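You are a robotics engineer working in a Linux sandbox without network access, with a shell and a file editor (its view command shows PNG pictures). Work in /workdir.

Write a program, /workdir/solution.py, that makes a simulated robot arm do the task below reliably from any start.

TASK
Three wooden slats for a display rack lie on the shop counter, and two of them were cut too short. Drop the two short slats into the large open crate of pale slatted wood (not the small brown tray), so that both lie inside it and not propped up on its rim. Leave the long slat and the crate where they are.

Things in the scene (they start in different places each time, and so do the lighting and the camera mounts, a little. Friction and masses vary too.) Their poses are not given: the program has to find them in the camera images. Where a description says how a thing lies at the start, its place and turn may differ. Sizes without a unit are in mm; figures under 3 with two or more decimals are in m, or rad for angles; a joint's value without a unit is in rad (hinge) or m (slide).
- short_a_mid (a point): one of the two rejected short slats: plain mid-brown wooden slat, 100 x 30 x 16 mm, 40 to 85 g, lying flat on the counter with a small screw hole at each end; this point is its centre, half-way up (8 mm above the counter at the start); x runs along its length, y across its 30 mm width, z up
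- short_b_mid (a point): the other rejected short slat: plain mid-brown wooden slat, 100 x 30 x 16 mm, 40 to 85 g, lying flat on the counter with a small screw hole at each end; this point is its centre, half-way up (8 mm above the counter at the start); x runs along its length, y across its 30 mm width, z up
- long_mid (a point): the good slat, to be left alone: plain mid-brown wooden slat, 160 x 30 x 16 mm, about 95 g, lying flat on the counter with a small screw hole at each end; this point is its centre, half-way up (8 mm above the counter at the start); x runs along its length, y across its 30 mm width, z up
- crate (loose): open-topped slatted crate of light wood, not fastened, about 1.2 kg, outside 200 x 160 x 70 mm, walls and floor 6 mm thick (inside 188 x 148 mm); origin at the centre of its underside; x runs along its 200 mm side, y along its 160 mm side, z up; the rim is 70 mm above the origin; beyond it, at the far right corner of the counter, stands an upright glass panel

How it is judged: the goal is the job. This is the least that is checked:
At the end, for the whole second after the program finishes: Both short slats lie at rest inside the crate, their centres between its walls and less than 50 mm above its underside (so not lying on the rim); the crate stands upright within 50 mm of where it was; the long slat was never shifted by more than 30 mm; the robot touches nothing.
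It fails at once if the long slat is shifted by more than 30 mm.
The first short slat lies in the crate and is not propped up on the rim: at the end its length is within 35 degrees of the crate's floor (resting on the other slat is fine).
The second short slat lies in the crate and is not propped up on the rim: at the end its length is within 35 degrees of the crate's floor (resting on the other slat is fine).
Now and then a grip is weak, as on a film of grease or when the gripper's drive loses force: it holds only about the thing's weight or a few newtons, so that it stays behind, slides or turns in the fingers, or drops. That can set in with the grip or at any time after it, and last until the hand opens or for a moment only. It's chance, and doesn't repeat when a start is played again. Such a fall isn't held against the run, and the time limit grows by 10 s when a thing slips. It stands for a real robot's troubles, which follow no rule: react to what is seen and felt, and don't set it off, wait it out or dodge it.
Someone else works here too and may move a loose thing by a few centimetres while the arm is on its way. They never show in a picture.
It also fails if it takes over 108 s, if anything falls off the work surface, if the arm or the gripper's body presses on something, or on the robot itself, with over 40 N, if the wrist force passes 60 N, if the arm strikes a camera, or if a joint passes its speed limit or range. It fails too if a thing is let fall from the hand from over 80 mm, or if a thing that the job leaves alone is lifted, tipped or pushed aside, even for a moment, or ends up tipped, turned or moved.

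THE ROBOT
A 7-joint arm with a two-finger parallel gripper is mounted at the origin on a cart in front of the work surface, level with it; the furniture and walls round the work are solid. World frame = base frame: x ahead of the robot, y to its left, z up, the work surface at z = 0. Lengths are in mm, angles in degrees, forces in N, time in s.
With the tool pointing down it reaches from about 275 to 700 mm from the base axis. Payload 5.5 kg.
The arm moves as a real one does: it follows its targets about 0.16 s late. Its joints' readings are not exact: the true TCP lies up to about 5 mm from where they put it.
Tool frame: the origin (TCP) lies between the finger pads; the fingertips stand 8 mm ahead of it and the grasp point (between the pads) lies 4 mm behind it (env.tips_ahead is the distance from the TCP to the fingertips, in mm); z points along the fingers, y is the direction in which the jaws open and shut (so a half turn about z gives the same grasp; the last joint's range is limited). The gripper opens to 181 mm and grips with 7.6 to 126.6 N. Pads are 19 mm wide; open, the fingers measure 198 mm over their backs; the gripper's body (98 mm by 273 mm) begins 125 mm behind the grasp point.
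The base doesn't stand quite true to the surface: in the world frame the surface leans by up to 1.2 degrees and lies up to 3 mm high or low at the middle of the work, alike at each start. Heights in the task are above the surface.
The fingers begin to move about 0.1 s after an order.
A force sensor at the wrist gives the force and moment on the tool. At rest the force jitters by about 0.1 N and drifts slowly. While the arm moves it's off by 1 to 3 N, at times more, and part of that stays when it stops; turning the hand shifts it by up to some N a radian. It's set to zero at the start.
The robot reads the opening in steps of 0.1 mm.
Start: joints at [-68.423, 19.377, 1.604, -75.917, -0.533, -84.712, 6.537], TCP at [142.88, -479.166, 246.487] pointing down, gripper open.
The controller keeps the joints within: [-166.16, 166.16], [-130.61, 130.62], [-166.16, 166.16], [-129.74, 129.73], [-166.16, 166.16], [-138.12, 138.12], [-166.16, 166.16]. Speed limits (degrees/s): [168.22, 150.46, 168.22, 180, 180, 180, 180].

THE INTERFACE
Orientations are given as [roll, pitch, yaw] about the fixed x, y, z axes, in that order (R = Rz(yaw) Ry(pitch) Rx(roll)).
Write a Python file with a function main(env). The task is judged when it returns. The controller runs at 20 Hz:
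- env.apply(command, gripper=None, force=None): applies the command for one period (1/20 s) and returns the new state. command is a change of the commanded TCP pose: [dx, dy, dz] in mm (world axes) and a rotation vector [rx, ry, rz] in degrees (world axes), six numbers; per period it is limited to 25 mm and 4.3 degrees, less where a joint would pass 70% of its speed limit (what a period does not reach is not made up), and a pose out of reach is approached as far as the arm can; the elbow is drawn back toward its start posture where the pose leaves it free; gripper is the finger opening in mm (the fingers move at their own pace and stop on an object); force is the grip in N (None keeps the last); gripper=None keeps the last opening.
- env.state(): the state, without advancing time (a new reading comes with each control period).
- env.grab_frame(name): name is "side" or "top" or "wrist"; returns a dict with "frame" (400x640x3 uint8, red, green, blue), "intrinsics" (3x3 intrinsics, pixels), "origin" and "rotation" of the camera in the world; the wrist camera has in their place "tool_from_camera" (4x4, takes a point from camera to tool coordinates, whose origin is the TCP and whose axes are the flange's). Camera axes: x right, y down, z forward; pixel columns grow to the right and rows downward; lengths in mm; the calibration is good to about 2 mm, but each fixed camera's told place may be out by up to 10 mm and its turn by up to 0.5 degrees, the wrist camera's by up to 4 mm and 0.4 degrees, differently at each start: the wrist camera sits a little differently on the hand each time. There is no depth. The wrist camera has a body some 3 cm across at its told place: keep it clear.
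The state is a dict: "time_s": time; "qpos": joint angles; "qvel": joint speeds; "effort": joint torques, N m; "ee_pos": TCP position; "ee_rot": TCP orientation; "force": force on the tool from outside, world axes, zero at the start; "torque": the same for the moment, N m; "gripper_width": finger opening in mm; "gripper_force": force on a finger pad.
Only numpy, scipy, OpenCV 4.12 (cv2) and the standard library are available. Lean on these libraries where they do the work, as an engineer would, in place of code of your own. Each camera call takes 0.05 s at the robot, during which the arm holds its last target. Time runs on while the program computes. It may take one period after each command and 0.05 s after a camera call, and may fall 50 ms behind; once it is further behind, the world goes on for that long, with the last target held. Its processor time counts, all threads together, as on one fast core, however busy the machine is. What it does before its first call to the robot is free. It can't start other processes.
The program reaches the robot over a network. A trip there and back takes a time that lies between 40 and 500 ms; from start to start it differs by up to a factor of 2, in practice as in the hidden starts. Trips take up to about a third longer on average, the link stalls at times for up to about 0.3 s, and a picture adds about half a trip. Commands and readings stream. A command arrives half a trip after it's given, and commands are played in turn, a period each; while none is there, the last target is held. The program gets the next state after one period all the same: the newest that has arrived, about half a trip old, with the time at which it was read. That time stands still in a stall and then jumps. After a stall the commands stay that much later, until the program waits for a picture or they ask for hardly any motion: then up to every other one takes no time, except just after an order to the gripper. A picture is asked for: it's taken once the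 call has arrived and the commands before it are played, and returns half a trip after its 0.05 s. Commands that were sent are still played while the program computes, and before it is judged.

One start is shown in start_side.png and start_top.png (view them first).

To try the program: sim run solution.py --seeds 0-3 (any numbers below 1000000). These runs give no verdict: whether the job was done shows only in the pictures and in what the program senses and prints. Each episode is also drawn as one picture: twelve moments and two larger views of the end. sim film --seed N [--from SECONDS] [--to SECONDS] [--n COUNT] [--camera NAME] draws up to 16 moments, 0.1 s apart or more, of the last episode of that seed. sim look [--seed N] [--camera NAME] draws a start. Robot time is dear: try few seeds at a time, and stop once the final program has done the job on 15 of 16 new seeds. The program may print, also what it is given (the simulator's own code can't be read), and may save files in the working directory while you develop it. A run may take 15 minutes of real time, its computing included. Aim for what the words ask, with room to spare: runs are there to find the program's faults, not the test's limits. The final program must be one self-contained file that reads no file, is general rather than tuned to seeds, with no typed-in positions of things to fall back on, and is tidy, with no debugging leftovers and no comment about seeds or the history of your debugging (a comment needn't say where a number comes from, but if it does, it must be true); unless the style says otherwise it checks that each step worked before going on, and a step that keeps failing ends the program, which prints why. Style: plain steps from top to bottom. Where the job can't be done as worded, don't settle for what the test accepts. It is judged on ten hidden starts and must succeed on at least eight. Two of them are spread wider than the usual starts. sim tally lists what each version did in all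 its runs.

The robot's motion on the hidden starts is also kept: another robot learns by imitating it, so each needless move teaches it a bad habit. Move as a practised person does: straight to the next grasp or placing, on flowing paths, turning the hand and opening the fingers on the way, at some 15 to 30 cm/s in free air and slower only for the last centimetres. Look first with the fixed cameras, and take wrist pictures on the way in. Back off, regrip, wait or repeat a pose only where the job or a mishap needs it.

View /workdir/start_side.png

View /workdir/start_top.png

```bash
cd /workdir; ls -la; sim --help; sim run --help; sim look --help; sim film --help; nproc; python3 -V
```

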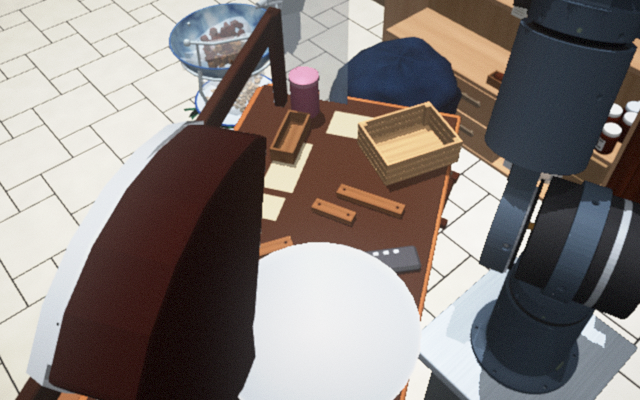

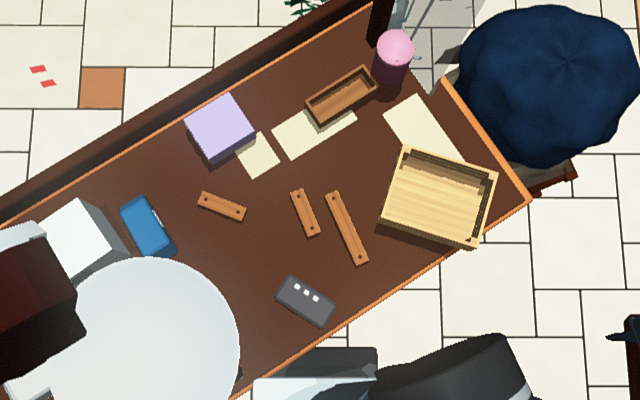

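```text
total 824
drwxr-xr-x  3 agent agent   4096 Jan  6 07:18 .
drwxr-xr-x 23 root  root    4096 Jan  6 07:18 ..
drwxr-xr-x  2 agent agent   4096 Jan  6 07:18 pics
-rw-r--r--  1 agent agent 434184 Jan  1  1970 start_side.png
-rw-r--r--  1 agent agent 389619 Jan  1  1970 start_top.png
usage: sim [-h] {run,look,film,tally} ...

positional arguments:
  {run,look,film,tally}

options:
  -h, --help            show this help message and exit
usage: sim run [-h] [--seeds SEEDS] [--film] program

positional arguments:
  program

options:
  -h, --help     show this help message and exit
  --seeds SEEDS
  --film
usage: sim look [-h] [--seed SEED] [--camera CAMERA]

options:
  -h, --help       show this help message and exit
  --seed SEED
  --camera CAMERA
usage: sim film [-h] [--seed SEED] [--from START] [--to STOP] [--n N]
                [--camera CAMERA]

options:
  -h, --help       show this help message and exit
  --seed SEED
  --from START
  --to STOP
  --n N
  --camera CAMERA
4
Python 3.13.15
```

```bash
cd /workdir; for s in 1 2 3 4 5 6; do sim look --seed $s --camera top; done; sim look --seed 1 --camera wrist; sim look --seed 1; ls pics; python3 -c "import cv2,scipy,numpy;print(cv2.__version__,scipy.__version__,numpy.__version__)"
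```

```text
picture: /workdir/pics/look_1.png
picture: /workdir/pics/look_2.png
picture: /workdir/pics/look_3.png
picture: /workdir/pics/look_4.png
picture: /workdir/pics/look_5.png
picture: /workdir/pics/look_6.png
picture: /workdir/pics/look_7.png
picture: /workdir/pics/look_8.png
look_1.png
look_2.png
look_3.png
look_4.png
look_5.png
look_6.png
look_7.png
look_8.png
4.12.0 1.16.1 2.3.5
```

```bash
cd /workdir; python3 -c "
import cv2,numpy as np
im=[cv2.imread(f'pics/look_{i}.png') for i in range(1,9)]
print([i.shape for i in im])
im=[cv2.resize(i,(640,400)) for i in im]
cv2.imwrite('m.png',np.vstack([np.hstack(im[i:i+2]) for i in range(0,8,2)]))"
```

View /workdir/m.png

```text
[(400, 640, 3), (400, 640, 3), (400, 640, 3), (400, 640, 3), (400, 640, 3), (400, 640, 3), (400, 640, 3), (400, 640, 3)]
```

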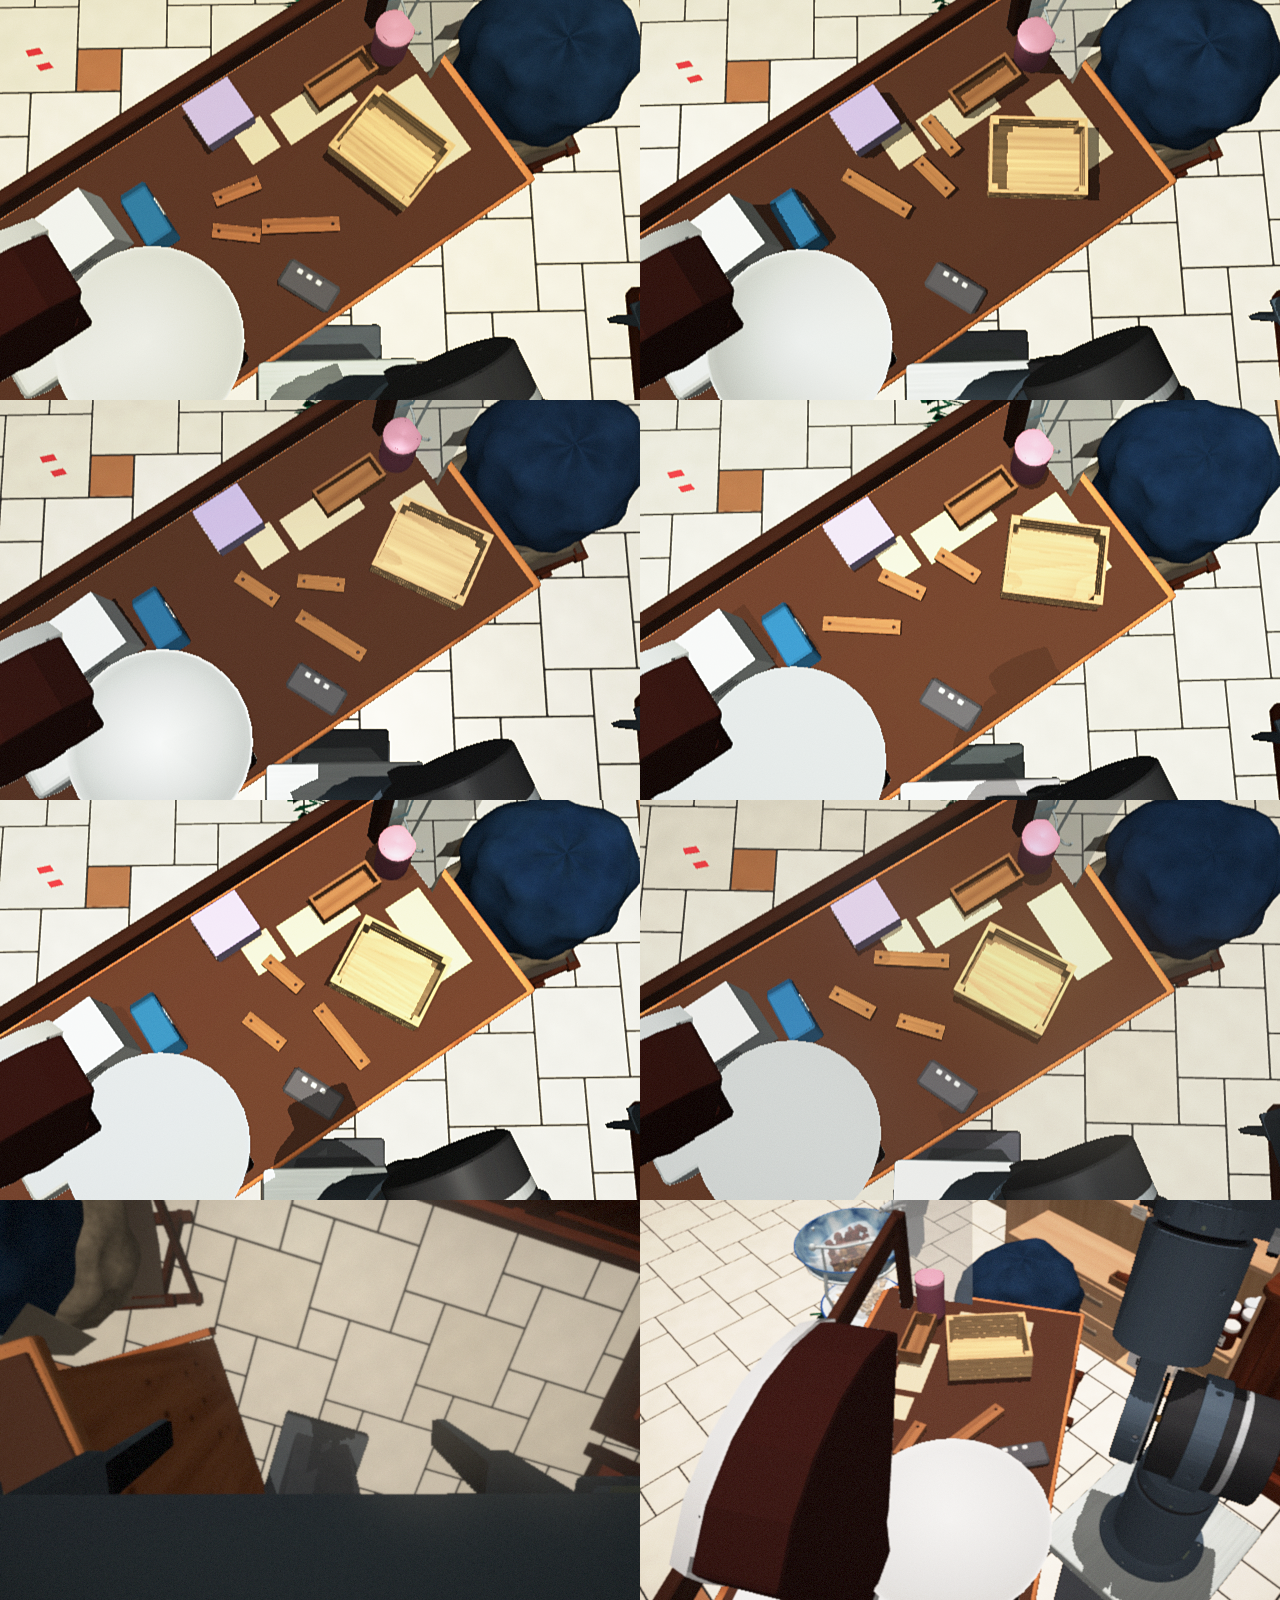

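```bash
cd /workdir; mkdir -p data; cat > cap.py <<'E'
import numpy as np, pickle, time, os
def main(env):
    np.set_printoptions(precision=3,suppress=True)
    s=env.state(); print(s, env.tips_ahead, [a for a in dir(env) if not a.startswith('_')])
    d={'s':s}
    for n in ['top','side','wrist']:
        f=env.grab_frame(n); d[n]=f
        print(n,{k:v for k,v in f.items() if k!='frame'}, env.state()['time_s'])
    k=len(os.listdir('/workdir/data'))
    pickle.dump(d,open(f'/workdir/data/c{k}.pk','wb'))
E
sim run cap.py --seeds 1-1; ls data
```

```text
seed 1: ran (2.64 s)
  peaks (forces smoothed over 0.04 s; joint_speed as a share of its limit): {'wrist_N': 0.03, 'joint_speed': 0.0}
  printed:
    {'time_s': 0.0, 'qpos': array([-68.423,  19.405,   1.609, -75.948,  -0.528, -84.711,   6.537]), 'qvel': array([-0.14 , -0.006,  0.188,  0.133,  0.094,  0.134,  0.093]), 'effort': array([  0.98 , -56.056,  -2.972,  25.683,  -2.242,  -0.04 ,   0.03 ]), 'ee_pos': array([ 142.839, -478.875,  246.045]), 'ee_rot': array([-179.997,    0.058,  -73.394]), 'force': array([0., 0., 0.]), 'torque': array([ 0.003, -0.006,  0.002]), 'gripper_force': 0.0, 'gripper_width': 180.89999999999998} 8.0 ['Unreachable', 'apply', 'grab_frame', 'state', 'tips_ahead']
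    top {'intrinsics': array([[646.341,   0.   , 316.453],
           [  0.   , 646.341, 191.99 ],
           [  0.   ,   0.   ,   1.   ]]), 'origin': array([ 302.185,   75.272, 1329.893]), 'rotation': array([-172.178,   -1.058,  -91.083])} 0.3
    side {'intrinsics': array([[582.795,   0.   , 328.042],
           [  0.   , 582.795, 193.076],
           [  0.   ,   0.   ,   1.   ]]), 'origin': array([-153.592,  650.615, 1026.12 ]), 'rotation': array([-137.945,   -0.867, -133.392])} 0.7667
    wrist {'intrinsics': array([[362.657,   0.   , 313.464],
           [  0.   , 362.657, 196.415],
           [  0.   ,   0.   ,   1.   ]]), 'tool_from_camera': array([[  -0.   ,   -0.978,   -0.209,   75.093],
           [   1.   ,   -0.   ,   -0.   ,    4.909],
           [   0.   ,   -0.209,    0.978, -235.692],
           [   0.   ,    0.   ,    0.   ,    1.   ]])} 1.2
1 run
c0.pk
```

```bash
cd /workdir; sim run cap.py --seeds 2-8 | grep -E "seed|top|side" ; cat > ortho.py <<'E'
import pickle,cv2,numpy as np,sys
from scipy.spatial.transform import Rotation as Ro
def ortho(f,z=0,res=1.0):
    R=Ro.from_euler('xyz',f['rotation'],degrees=True).as_matrix();K=f['intrinsics']
    xs=np.arange(950,-50,-res); ys=np.arange(600,-700,-res)
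    X,Y=np.meshgrid(xs,ys,indexing='ij')
    P=(np.dstack([X,Y,X*0+z])-f['origin'])@R@K.T
    im=cv2.remap(f['frame'][:,:,::-1],(P[...,0]/P[...,2]).astype('f4'),(P[...,1]/P[...,2]).astype('f4'),cv2.INTER_CUBIC)
    for x in range(0,951,100): cv2.line(im,(0,950-x),(1300,950-x),(0,255,0),1); cv2.putText(im,str(x),(0,950-x),0,.5,(0,0,255))
    for y in range(-600,601,100): cv2.line(im,(600-y,0),(600-y,1000),(0,255,0),1); cv2.putText(im,str(y),(600-y,15),0,.5,(0,0,255))
    return im
d=pickle.load(open('data/c0.pk','rb'))
cv2.imwrite('m.png',ortho(d['top']));cv2.imwrite('m2.png',ortho(d['side']))
E
python3 ortho.py
```

View /workdir/m.png

View /workdir/m2.png

```text
seed 2: ran (3.14 s)
    top {'intrinsics': array([[646.341,   0.   , 316.453],
    side {'intrinsics': array([[582.795,   0.   , 328.042],
seed 3: ran (2.58 s)
    top {'intrinsics': array([[646.341,   0.   , 316.453],
    side {'intrinsics': array([[582.795,   0.   , 328.042],
seed 4: ran (3.25 s)
    top {'intrinsics': array([[646.341,   0.   , 316.453],
    side {'intrinsics': array([[582.795,   0.   , 328.042],
seed 5: ran (2.78 s)
    top {'intrinsics': array([[646.341,   0.   , 316.453],
    side {'intrinsics': array([[582.795,   0.   , 328.042],
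seed 6: ran (2.95 s)
    top {'intrinsics': array([[646.341,   0.   , 316.453],
    side {'intrinsics': array([[582.795,   0.   , 328.042],
seed 7: ran (2.92 s)
    top {'intrinsics': array([[646.341,   0.   , 316.453],
    side {'intrinsics': array([[582.795,   0.   , 328.042],
seed 8: ran (2.66 s)
    top {'intrinsics': array([[646.341,   0.   , 316.453],
    side {'intrinsics': array([[582.795,   0.   , 328.042],
```

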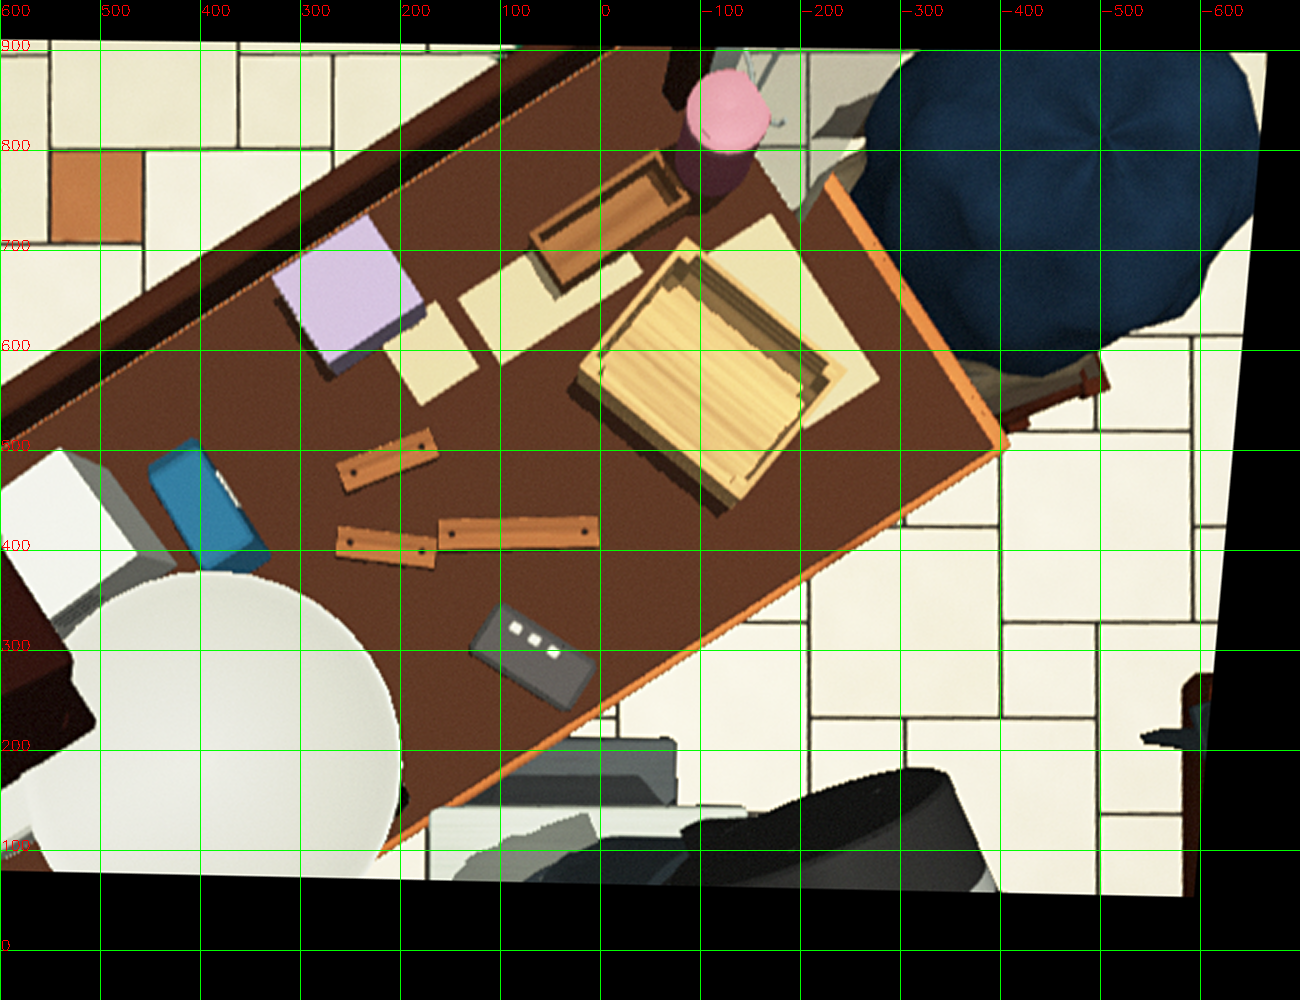

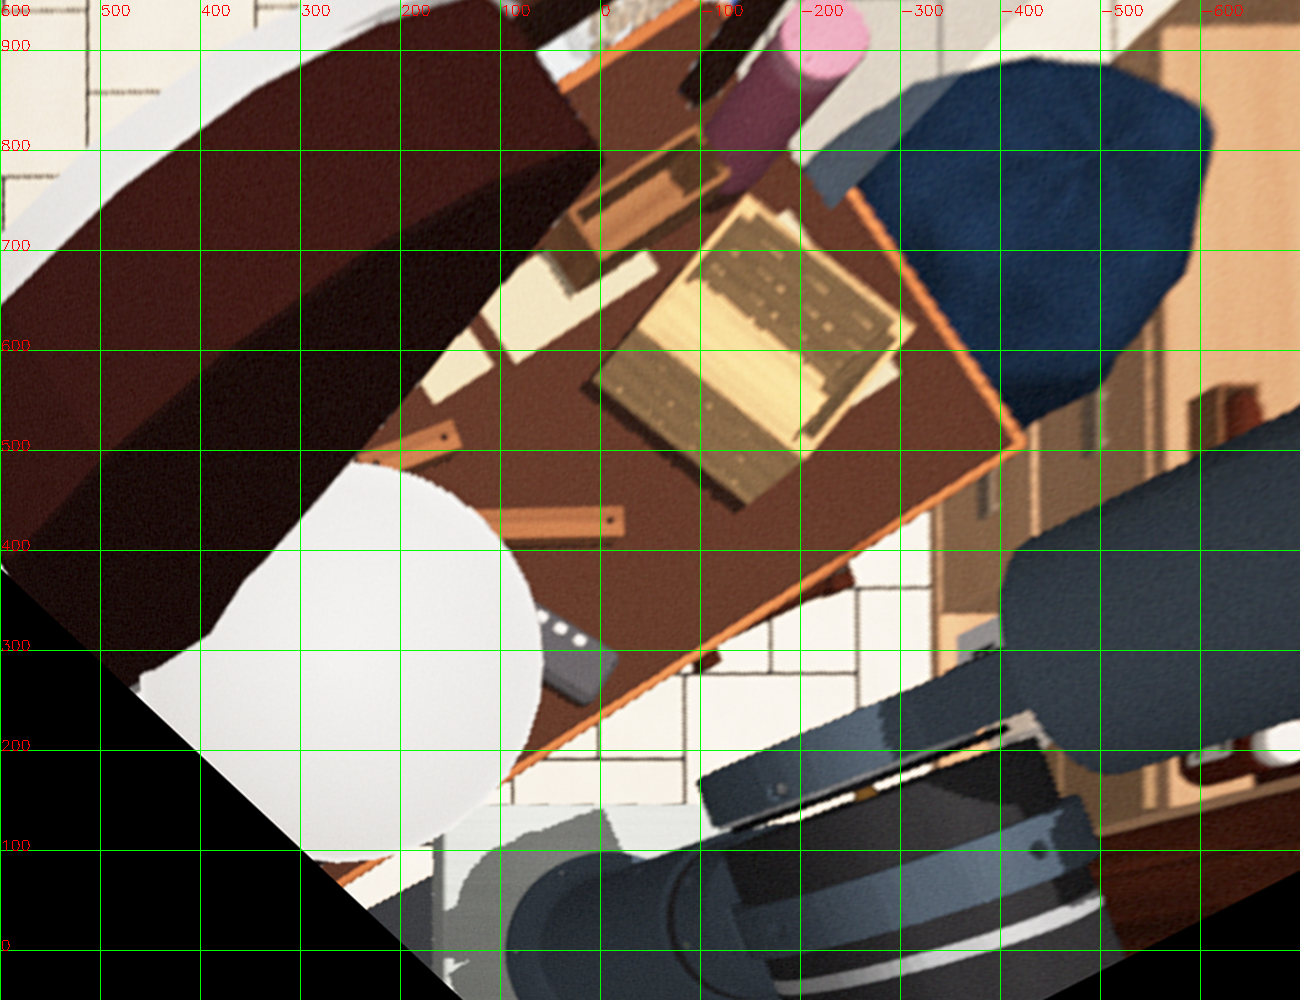

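```bash
cd /workdir; ls pics; cat > pan.py <<'E'
import pickle,cv2,numpy as np
from scipy.spatial.transform import Rotation as Ro
from ortho import ortho
ims=[]
for k in range(8):
    d=pickle.load(open(f'data/c{k}.pk','rb'))
    print(d['top']['origin'].round(),d['top']['rotation'].round(1),d['side']['origin'].round(),d['wrist']['tool_from_camera'][:3,3])
    ims.append(ortho(d['top'])[100:800,150:1000])
cv2.imwrite('m.png',cv2.resize(np.vstack([np.hstack(ims[i:i+2]) for i in range(0,8,2)]),None,fx=.7,fy=.7,interpolation=cv2.INTER_AREA))
E
python3 pan.py
```

View /workdir/m.png

```text
look_1.png
look_2.png
look_3.png
look_4.png
look_5.png
look_6.png
look_7.png
look_8.png
[ 302.   75. 1330.] [-172.2   -1.1  -91.1] [-154.  651. 1026.] [  75.09279385    4.90904481 -235.69155427]
[ 307.   66. 1357.] [-171.8   -0.8  -90.7] [-172.  647. 1020.] [  75.09163029    4.91071792 -235.69027007]
[ 292.   66. 1363.] [-170.9   -0.5  -91.7] [-147.  648. 1022.] [  75.08851833    4.91117614 -235.69607499]
[ 281.   73. 1356.] [-170.3   -1.   -91.3] [-145.  640. 1014.] [  75.08841526    4.91207349 -235.69423136]
[ 305.   73. 1325.] [-170.7   -1.2  -92. ] [-165.  651. 1027.] [  75.09416864    4.90772906 -235.69157298]
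[ 287.   55. 1360.] [-171.2   -1.   -88.6] [-170.  645. 1030.] [  75.09276423    4.90939399 -235.69081975]
[ 280.   77. 1352.] [-170.1   -1.6  -91.7] [-144.  652. 1022.] [  75.0886464     4.91133999 -235.69541047]
[ 302.   82. 1328.] [-171.5   -2.4  -90.8] [-171.  629. 1000.] [  75.09497507    4.90672981 -235.69211259]
```

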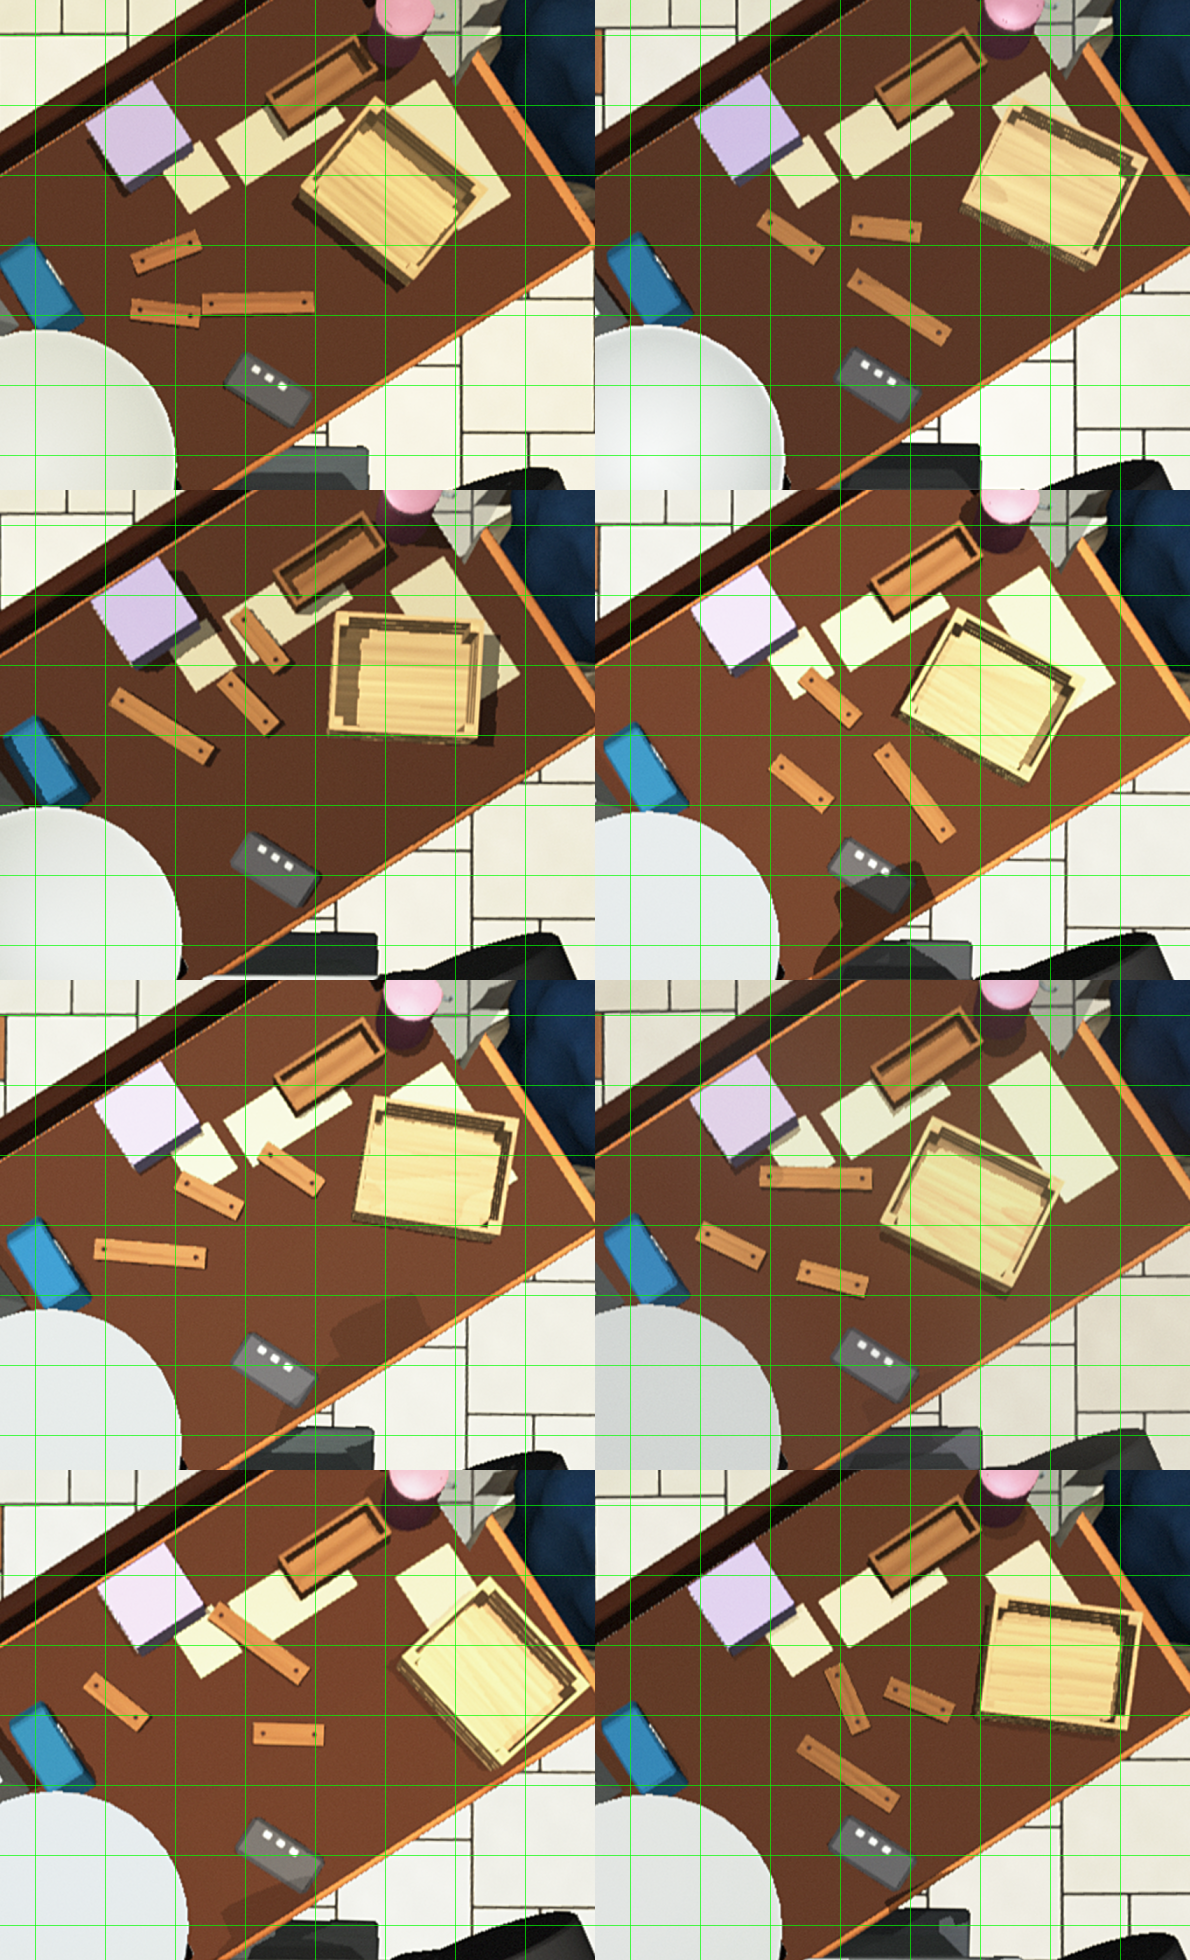

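```bash
cd /workdir; cat > pan.py <<'E'
import pickle,cv2,numpy as np
from scipy.spatial.transform import Rotation as Ro
from scipy.optimize import least_squares
def back(f,uv,z):
    R=Ro.from_euler('xyz',f['rotation'],degrees=True).as_matrix();K=f['intrinsics']
    d=np.c_[uv,np.ones(len(uv))]@np.linalg.inv(K).T@R.T
    return f['origin']+d*((z-f['origin'][2])/d[:,2])[:,None]
for k in range(8):
    d=pickle.load(open(f'data/c{k}.pk','rb'));E={}
    for n,seed,box in(('top',(160,330),(140,240,250,360)),('side',(330,330),(280,225,405,300))):
        im=d[n]['frame'];m=(im.min(2)>140).astype('u1');m=cv2.morphologyEx(m,cv2.MORPH_OPEN,np.ones((7,7)))
        _,l=cv2.connectedComponents(m);m=(l==l[seed[1],seed[0]]).astype('u1')
        c=max(cv2.findContours(m,0,1)[0],key=len)[:,0].astype(float)
        E[n]=c[(c[:,0]>box[0])&(c[:,0]<box[2]+20)&(c[:,1]>box[1])&(c[:,1]<box[3])]
    r=least_squares(lambda p:np.concatenate([np.linalg.norm(back(d[n],E[n],p[2])[:,:2]-p[:2],axis=1)-p[3] for n in E]),[200,340,200,160],loss='cauchy')
    print(r.x.round(),np.median(abs(r.fun)))
E
python3 pan.py
cat > sv.py <<'E'
import numpy as np, pickle
from scipy.spatial.transform import Rotation as Ro
def main(env):
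    np.set_printoptions(precision=1,suppress=True,linewidth=200)
    s=env.state(); p=s['ee_pos'].copy(); R=Ro.from_euler('xyz',s['ee_rot'],degrees=True)
    out=[];log=[]
    def go(q,yaw,T,g=None):
        nonlocal p,R
        q=np.array(q,float);rv=(Ro.from_euler('xyz',[180,0,yaw],degrees=True)*R.inv()).as_rotvec(degrees=True)
        n=int(T*20);u=np.linspace(0,1,n+1);u=np.diff(3*u**2-2*u**3)
        for k in u:
            s=env.apply(np.r_[(q-p)*k,rv*k],g);log.append(s)
        p=q;R=Ro.from_euler('xyz',[180,0,yaw],degrees=True)
        for k in range(10): s=env.apply(np.zeros(6));log.append(s)
        d={n:env.grab_frame(n) for n in('wrist','top')};d['s']=s=env.state();out.append(d)
        print(s['time_s'],q,s['ee_pos'],s['ee_rot'],s['qpos'],s['force'],s['gripper_width'])
    go([430,-200,246],-60,2,60)
    go([450,60,246],-60,2)
    go([480,100,140],-60,1.5)
    go([480,100,80],-90,1.5,30)
    go([520,-110,170],-120,2)
    pickle.dump((out,log),open('/workdir/sv.pk','wb'))
E
sim run sv.py --seeds 1; python3 -c "
import pickle,cv2,numpy as np
o,l=pickle.load(open('sv.pk','rb'))
cv2.imwrite('m.png',np.vstack([np.hstack([d['wrist']['frame'],d['top']['frame']]) for d in o])[:,:,::-1])
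for s in l[:60]:print(round(s['time_s'],3),s['ee_pos'].round(1),s['gripper_width'],s['force'].round(1))
"
```

View /workdir/m.png

```text
[199. 346. 205. 168.] 1.3213122302277895
[214. 326. 187. 160.] 0.626182524788959
[221. 339. 180. 163.] 0.6081895638530739
[209. 336. 188. 166.] 0.6743857235526747
[203. 340. 189. 166.] 0.6772654494361632
[216. 327. 186. 156.] 1.163014772923873
[202. 334. 197. 172.] 1.148080246374974
[213. 333. 181. 162.] 0.562931722068754
seed 1: ran (17.37 s)
  peaks (forces smoothed over 0.04 s; joint_speed as a share of its limit): {'wrist_N': 1.27, 'joint_speed': 0.18}
  printed:
    3.2833 [ 430. -200.  246.] [ 430.1 -200.3  246.4] [180.   -0.1 -60. ] [-26.1  13.8   9.9 -83.2  -2.4 -83.2  43.8] [ 0.1  0.3 -0. ] 60.0
    6.7 [450.  60. 246.] [450.1  59.7 246.4] [180.   -0.1 -60. ] [  7.   11.3   9.2 -86.4  -1.9 -82.4  76.2] [-0.1  0.2  0. ] 60.0
    9.6083 [480. 100. 140.] [479.9  99.7 140.3] [180.   -0.1 -60. ] [ 15.1  20.9   3.9 -91.5  -1.6 -67.7  79.4] [0.1 0.3 0.1] 60.0
    12.5083 [480. 100.  80.] [479.7  99.6  80.3] [180.   -0.1 -90. ] [ 20.5  26.5  -3.6 -94.5   1.8 -59.1 106.5] [ 0.1 -0.1  0.1] 30.0
    15.9417 [ 520. -110.  170.] [ 520.  -110.3  170.5] [ 180.    -0.1 -120. ] [ -3.1  27.3  -4.9 -77.4   2.3 -75.4 112. ] [-0.3 -0.1 -0. ] 30.0
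seed 1 drawn, picture: /workdir/pics/film_9_1.png
1 run
0.0 [ 142.8 -478.9  246. ] 180.89999999999998 [0. 0. 0.]
0.0 [ 142.8 -478.9  246. ] 180.89999999999998 [0. 0. 0.]
0.017 [ 142.8 -478.9  246. ] 180.89999999999998 [ 0.  -0.2 -0. ]
0.067 [ 142.8 -478.9  246. ] 180.89999999999998 [-0.  0. -0.]
0.117 [ 142.8 -478.9  246. ] 180.89999999999998 [ 0.1  0.  -0.1]
0.175 [ 142.8 -478.9  246. ] 180.89999999999998 [ 0.  -0.  -0.1]
0.208 [ 142.8 -478.9  246. ] 180.89999999999998 [-0.  0. -0.]
0.258 [ 142.8 -478.9  246. ] 179.25 [-0.1  0.1 -0.1]
0.3 [ 142.9 -478.9  246. ] 173.4 [-0.8 -0.2  0. ]
0.367 [ 144.1 -478.2  246.1] 160.64999999999998 [-0.5 -1.1  0.1]
0.408 [ 145.4 -476.5  245.9] 151.94999999999996 [-0.8 -0.2  0.3]
0.475 [ 148.9 -472.5  245.4] 137.54999999999998 [-0.4 -0.3  0.1]
0.525 [ 152.6 -468.5  245.4] 126.75 [-0.7  0.1  0.1]
0.567 [ 156.3 -464.5  245.6] 117.6 [-0.   0.1  0.5]
0.617 [ 161.7 -459.2  246. ] 106.8 [-1.1 -0.  -0.3]
0.658 [ 167.2 -454.2  246.4] 97.64999999999999 [-0.3 -0.3 -0.4]
0.717 [ 175.8 -446.5  246.7] 84.89999999999999 [-0.1 -0.3 -0.8]
0.767 [ 183.6 -439.2  246.9] 74.1 [-0.1  0.2 -0.4]
0.825 [ 193.3 -430.1  247. ] 64.35 [-0.4 -0.2 -0.2]
0.867 [ 200.5 -423.1  247. ] 61.8 [-0.5 -0.1 -0.5]
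0.9 [ 206.6 -417.3  246.9] 60.9 [-0.3  0.1 -0. ]
0.967 [ 219.1 -405.1  247. ] 60.15 [ 0.4  0.1 -0.2]
1.017 [ 228.7 -395.8  247. ] 60.15 [-0.2 -0.7  0.4]
1.067 [ 238.7 -386.1  247.1] 60.0 [-0.9 -0.3  0. ]
1.125 [ 250.7 -374.5  247.2] 60.0 [-0.4 -0.1 -0.3]
1.167 [ 259.4 -366.   247.2] 60.0 [-0.9 -0.4 -0.9]
1.208 [ 268.2 -357.5  247.3] 60.0 [ 0.1  0.2 -0.7]
1.267 [ 280.6 -345.4  247.4] 60.0 [0.3 0.5 0.2]
1.325 [ 293.  -333.2  247.4] 60.0 [0.4 0.2 0.4]
1.375 [ 303.7 -322.9  247.4] 60.0 [0.6 0.7 0.4]
1.417 [ 312.5 -314.3  247.5] 60.0 [ 0.7  0.1 -0.1]
1.467 [ 323.  -304.1  247.5] 60.0 [ 0.5  0.9 -0.7]
1.525 [ 335.  -292.4  247.5] 60.0 [0.7 0.1 0.2]
1.567 [ 343.2 -284.2  247.4] 60.0 [ 0.3  0.6 -0.3]
1.617 [ 352.4 -274.3  247.4] 60.0 [-0.1  1.3 -0.8]
1.667 [ 360.9 -264.6  247.3] 60.0 [-0.4  1.1  0.3]
1.717 [ 369.1 -255.4  247. ] 60.0 [-0.7  0.5 -0.5]
1.767 [ 377.8 -247.1  247.1] 60.0 [-0.5  0.9  0. ]
1.817 [ 386.4 -239.5  247.2] 60.0 [0.8 1.  0.4]
1.867 [ 394.  -232.2  247.3] 60.0 [0.3 0.7 1.6]
1.917 [ 400.9 -225.4  247.2] 60.0 [0.6 0.5 0.6]
1.967 [ 407.  -219.3  247.1] 60.0 [0.5 1.5 0.1]
2.017 [ 412.5 -214.1  247.1] 60.0 [ 0.2  0.8 -0.2]
2.067 [ 417.5 -209.8  247.2] 60.0 [ 0.4  0.8 -0.1]
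2.117 [ 421.8 -206.4  247.1] 60.0 [ 0.6  0.8 -0.1]
2.167 [ 425.1 -203.7  246.8] 60.0 [ 0.7  0.6 -0.4]
2.217 [ 427.6 -201.5  246.4] 60.0 [ 0.9  0.3 -0.4]
2.258 [ 429.2 -199.9  246.1] 60.0 [ 0.9  0.8 -0.1]
2.317 [ 430.7 -198.3  245.9] 60.0 [ 0.9  1.  -0. ]
2.35 [ 431.  -198.2  245.9] 60.0 [ 0.6  0.8 -0.1]
3.325 [ 430.1 -200.3  246.4] 60.0 [0.  0.3 0.1]
3.375 [ 430.1 -200.2  246.4] 60.0 [-0.1  0.3 -0.1]
3.425 [ 430.1 -200.3  246.4] 60.0 [0.2 0.4 0. ]
3.467 [ 430.  -200.5  246.5] 60.0 [0.  0.2 0.1]
3.517 [ 429.9 -200.6  246.5] 60.0 [-0.1  0.3 -0.1]
3.567 [ 429.8 -200.6  246.5] 60.0 [ 0.1  0.3 -0.2]
3.625 [ 429.9 -200.6  246.5] 60.0 [ 0.2  0.3 -0.2]
3.675 [ 429.9 -200.4  246.5] 60.0 [ 0.1  0.1 -0.1]
3.725 [ 430.  -199.8  246.5] 60.0 [ 0.3  0.3 -0.4]
3.775 [ 430.2 -198.6  246.5] 60.0 [ 0.1  0.2 -0.1]
```

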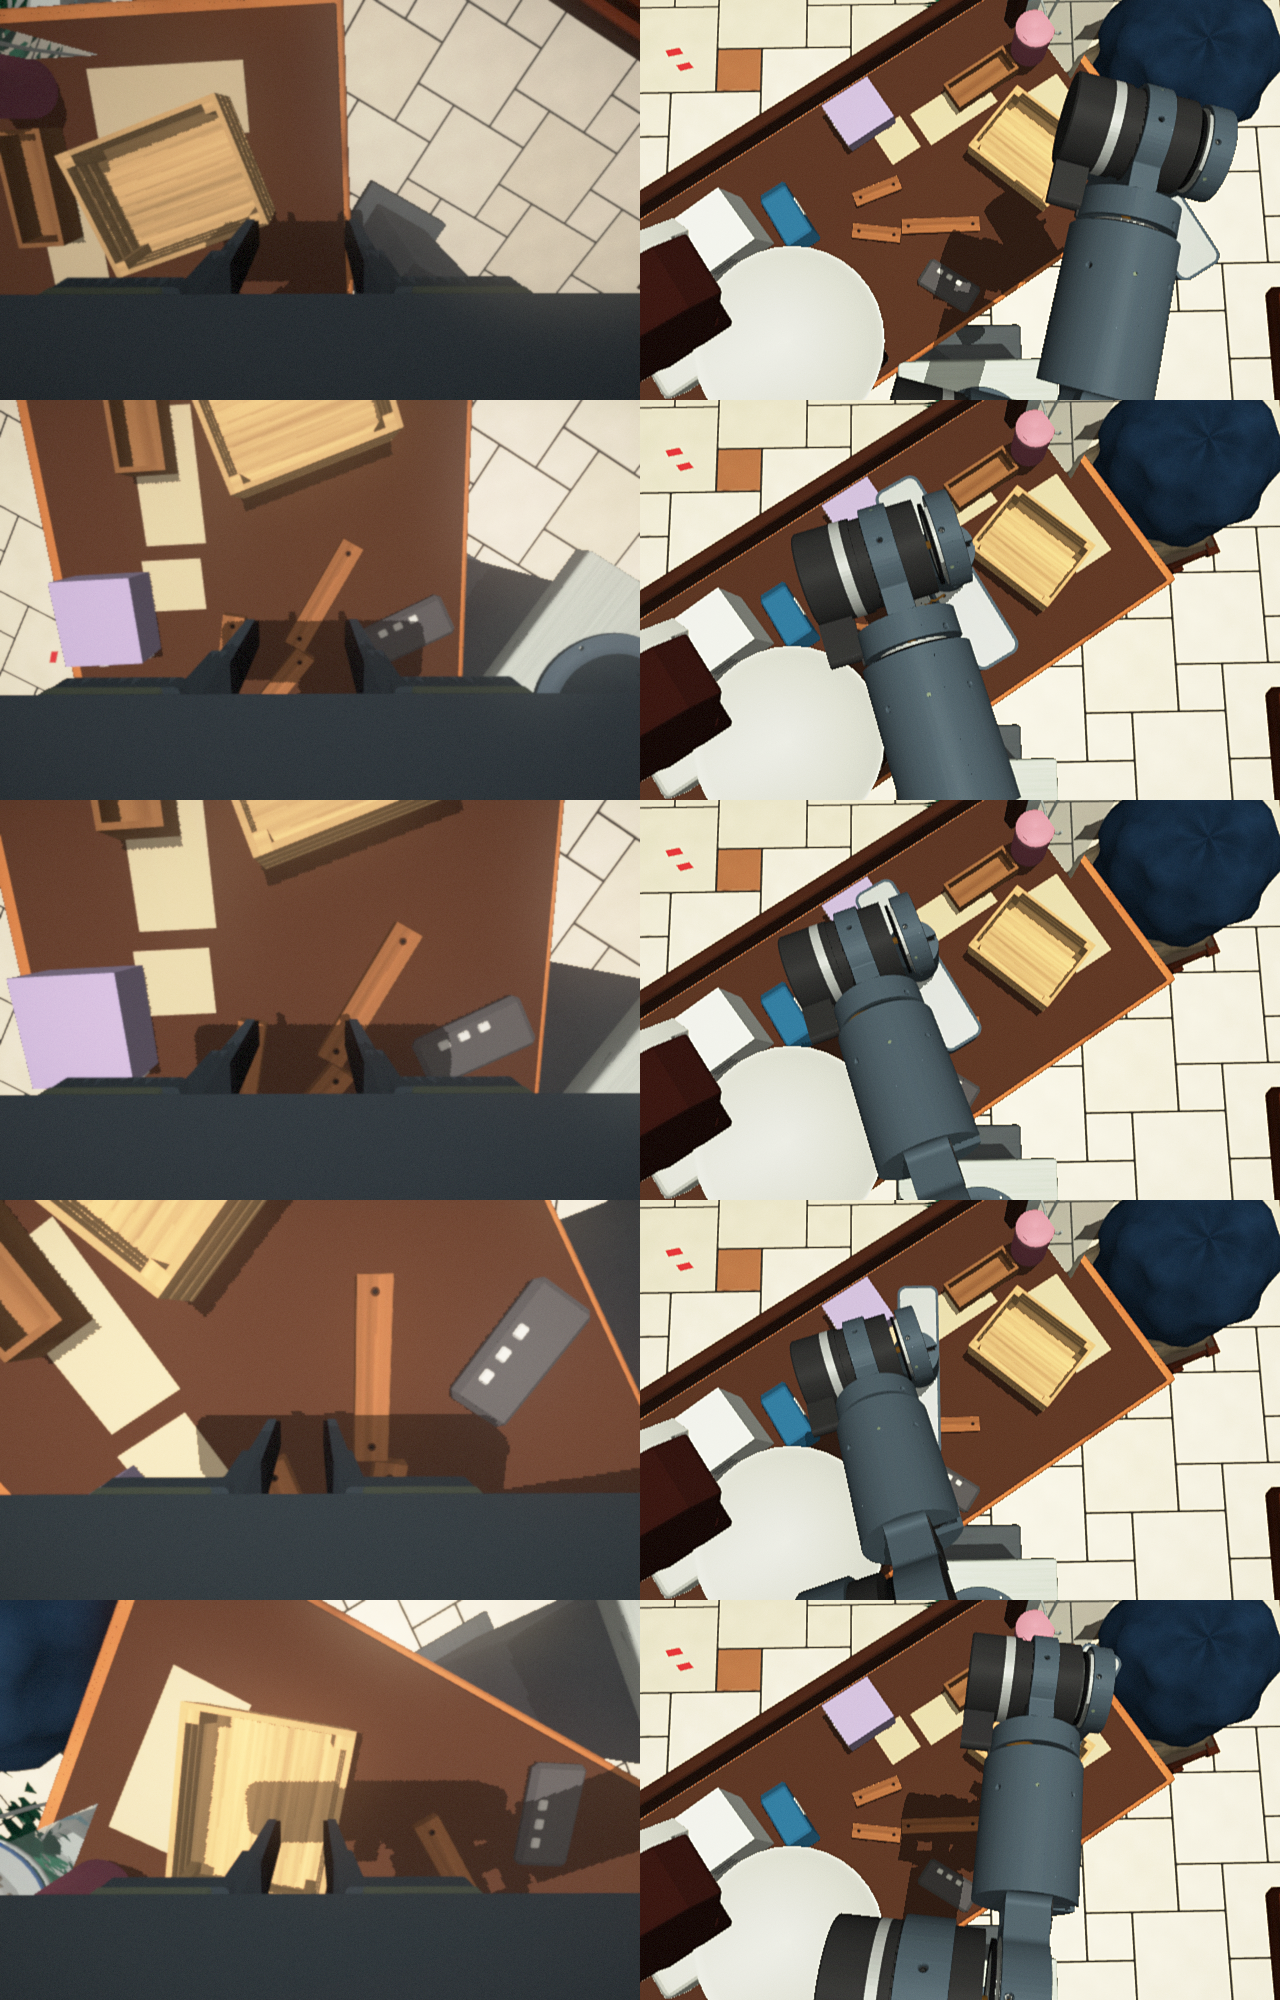

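View /workdir/pics/film_9_1.png

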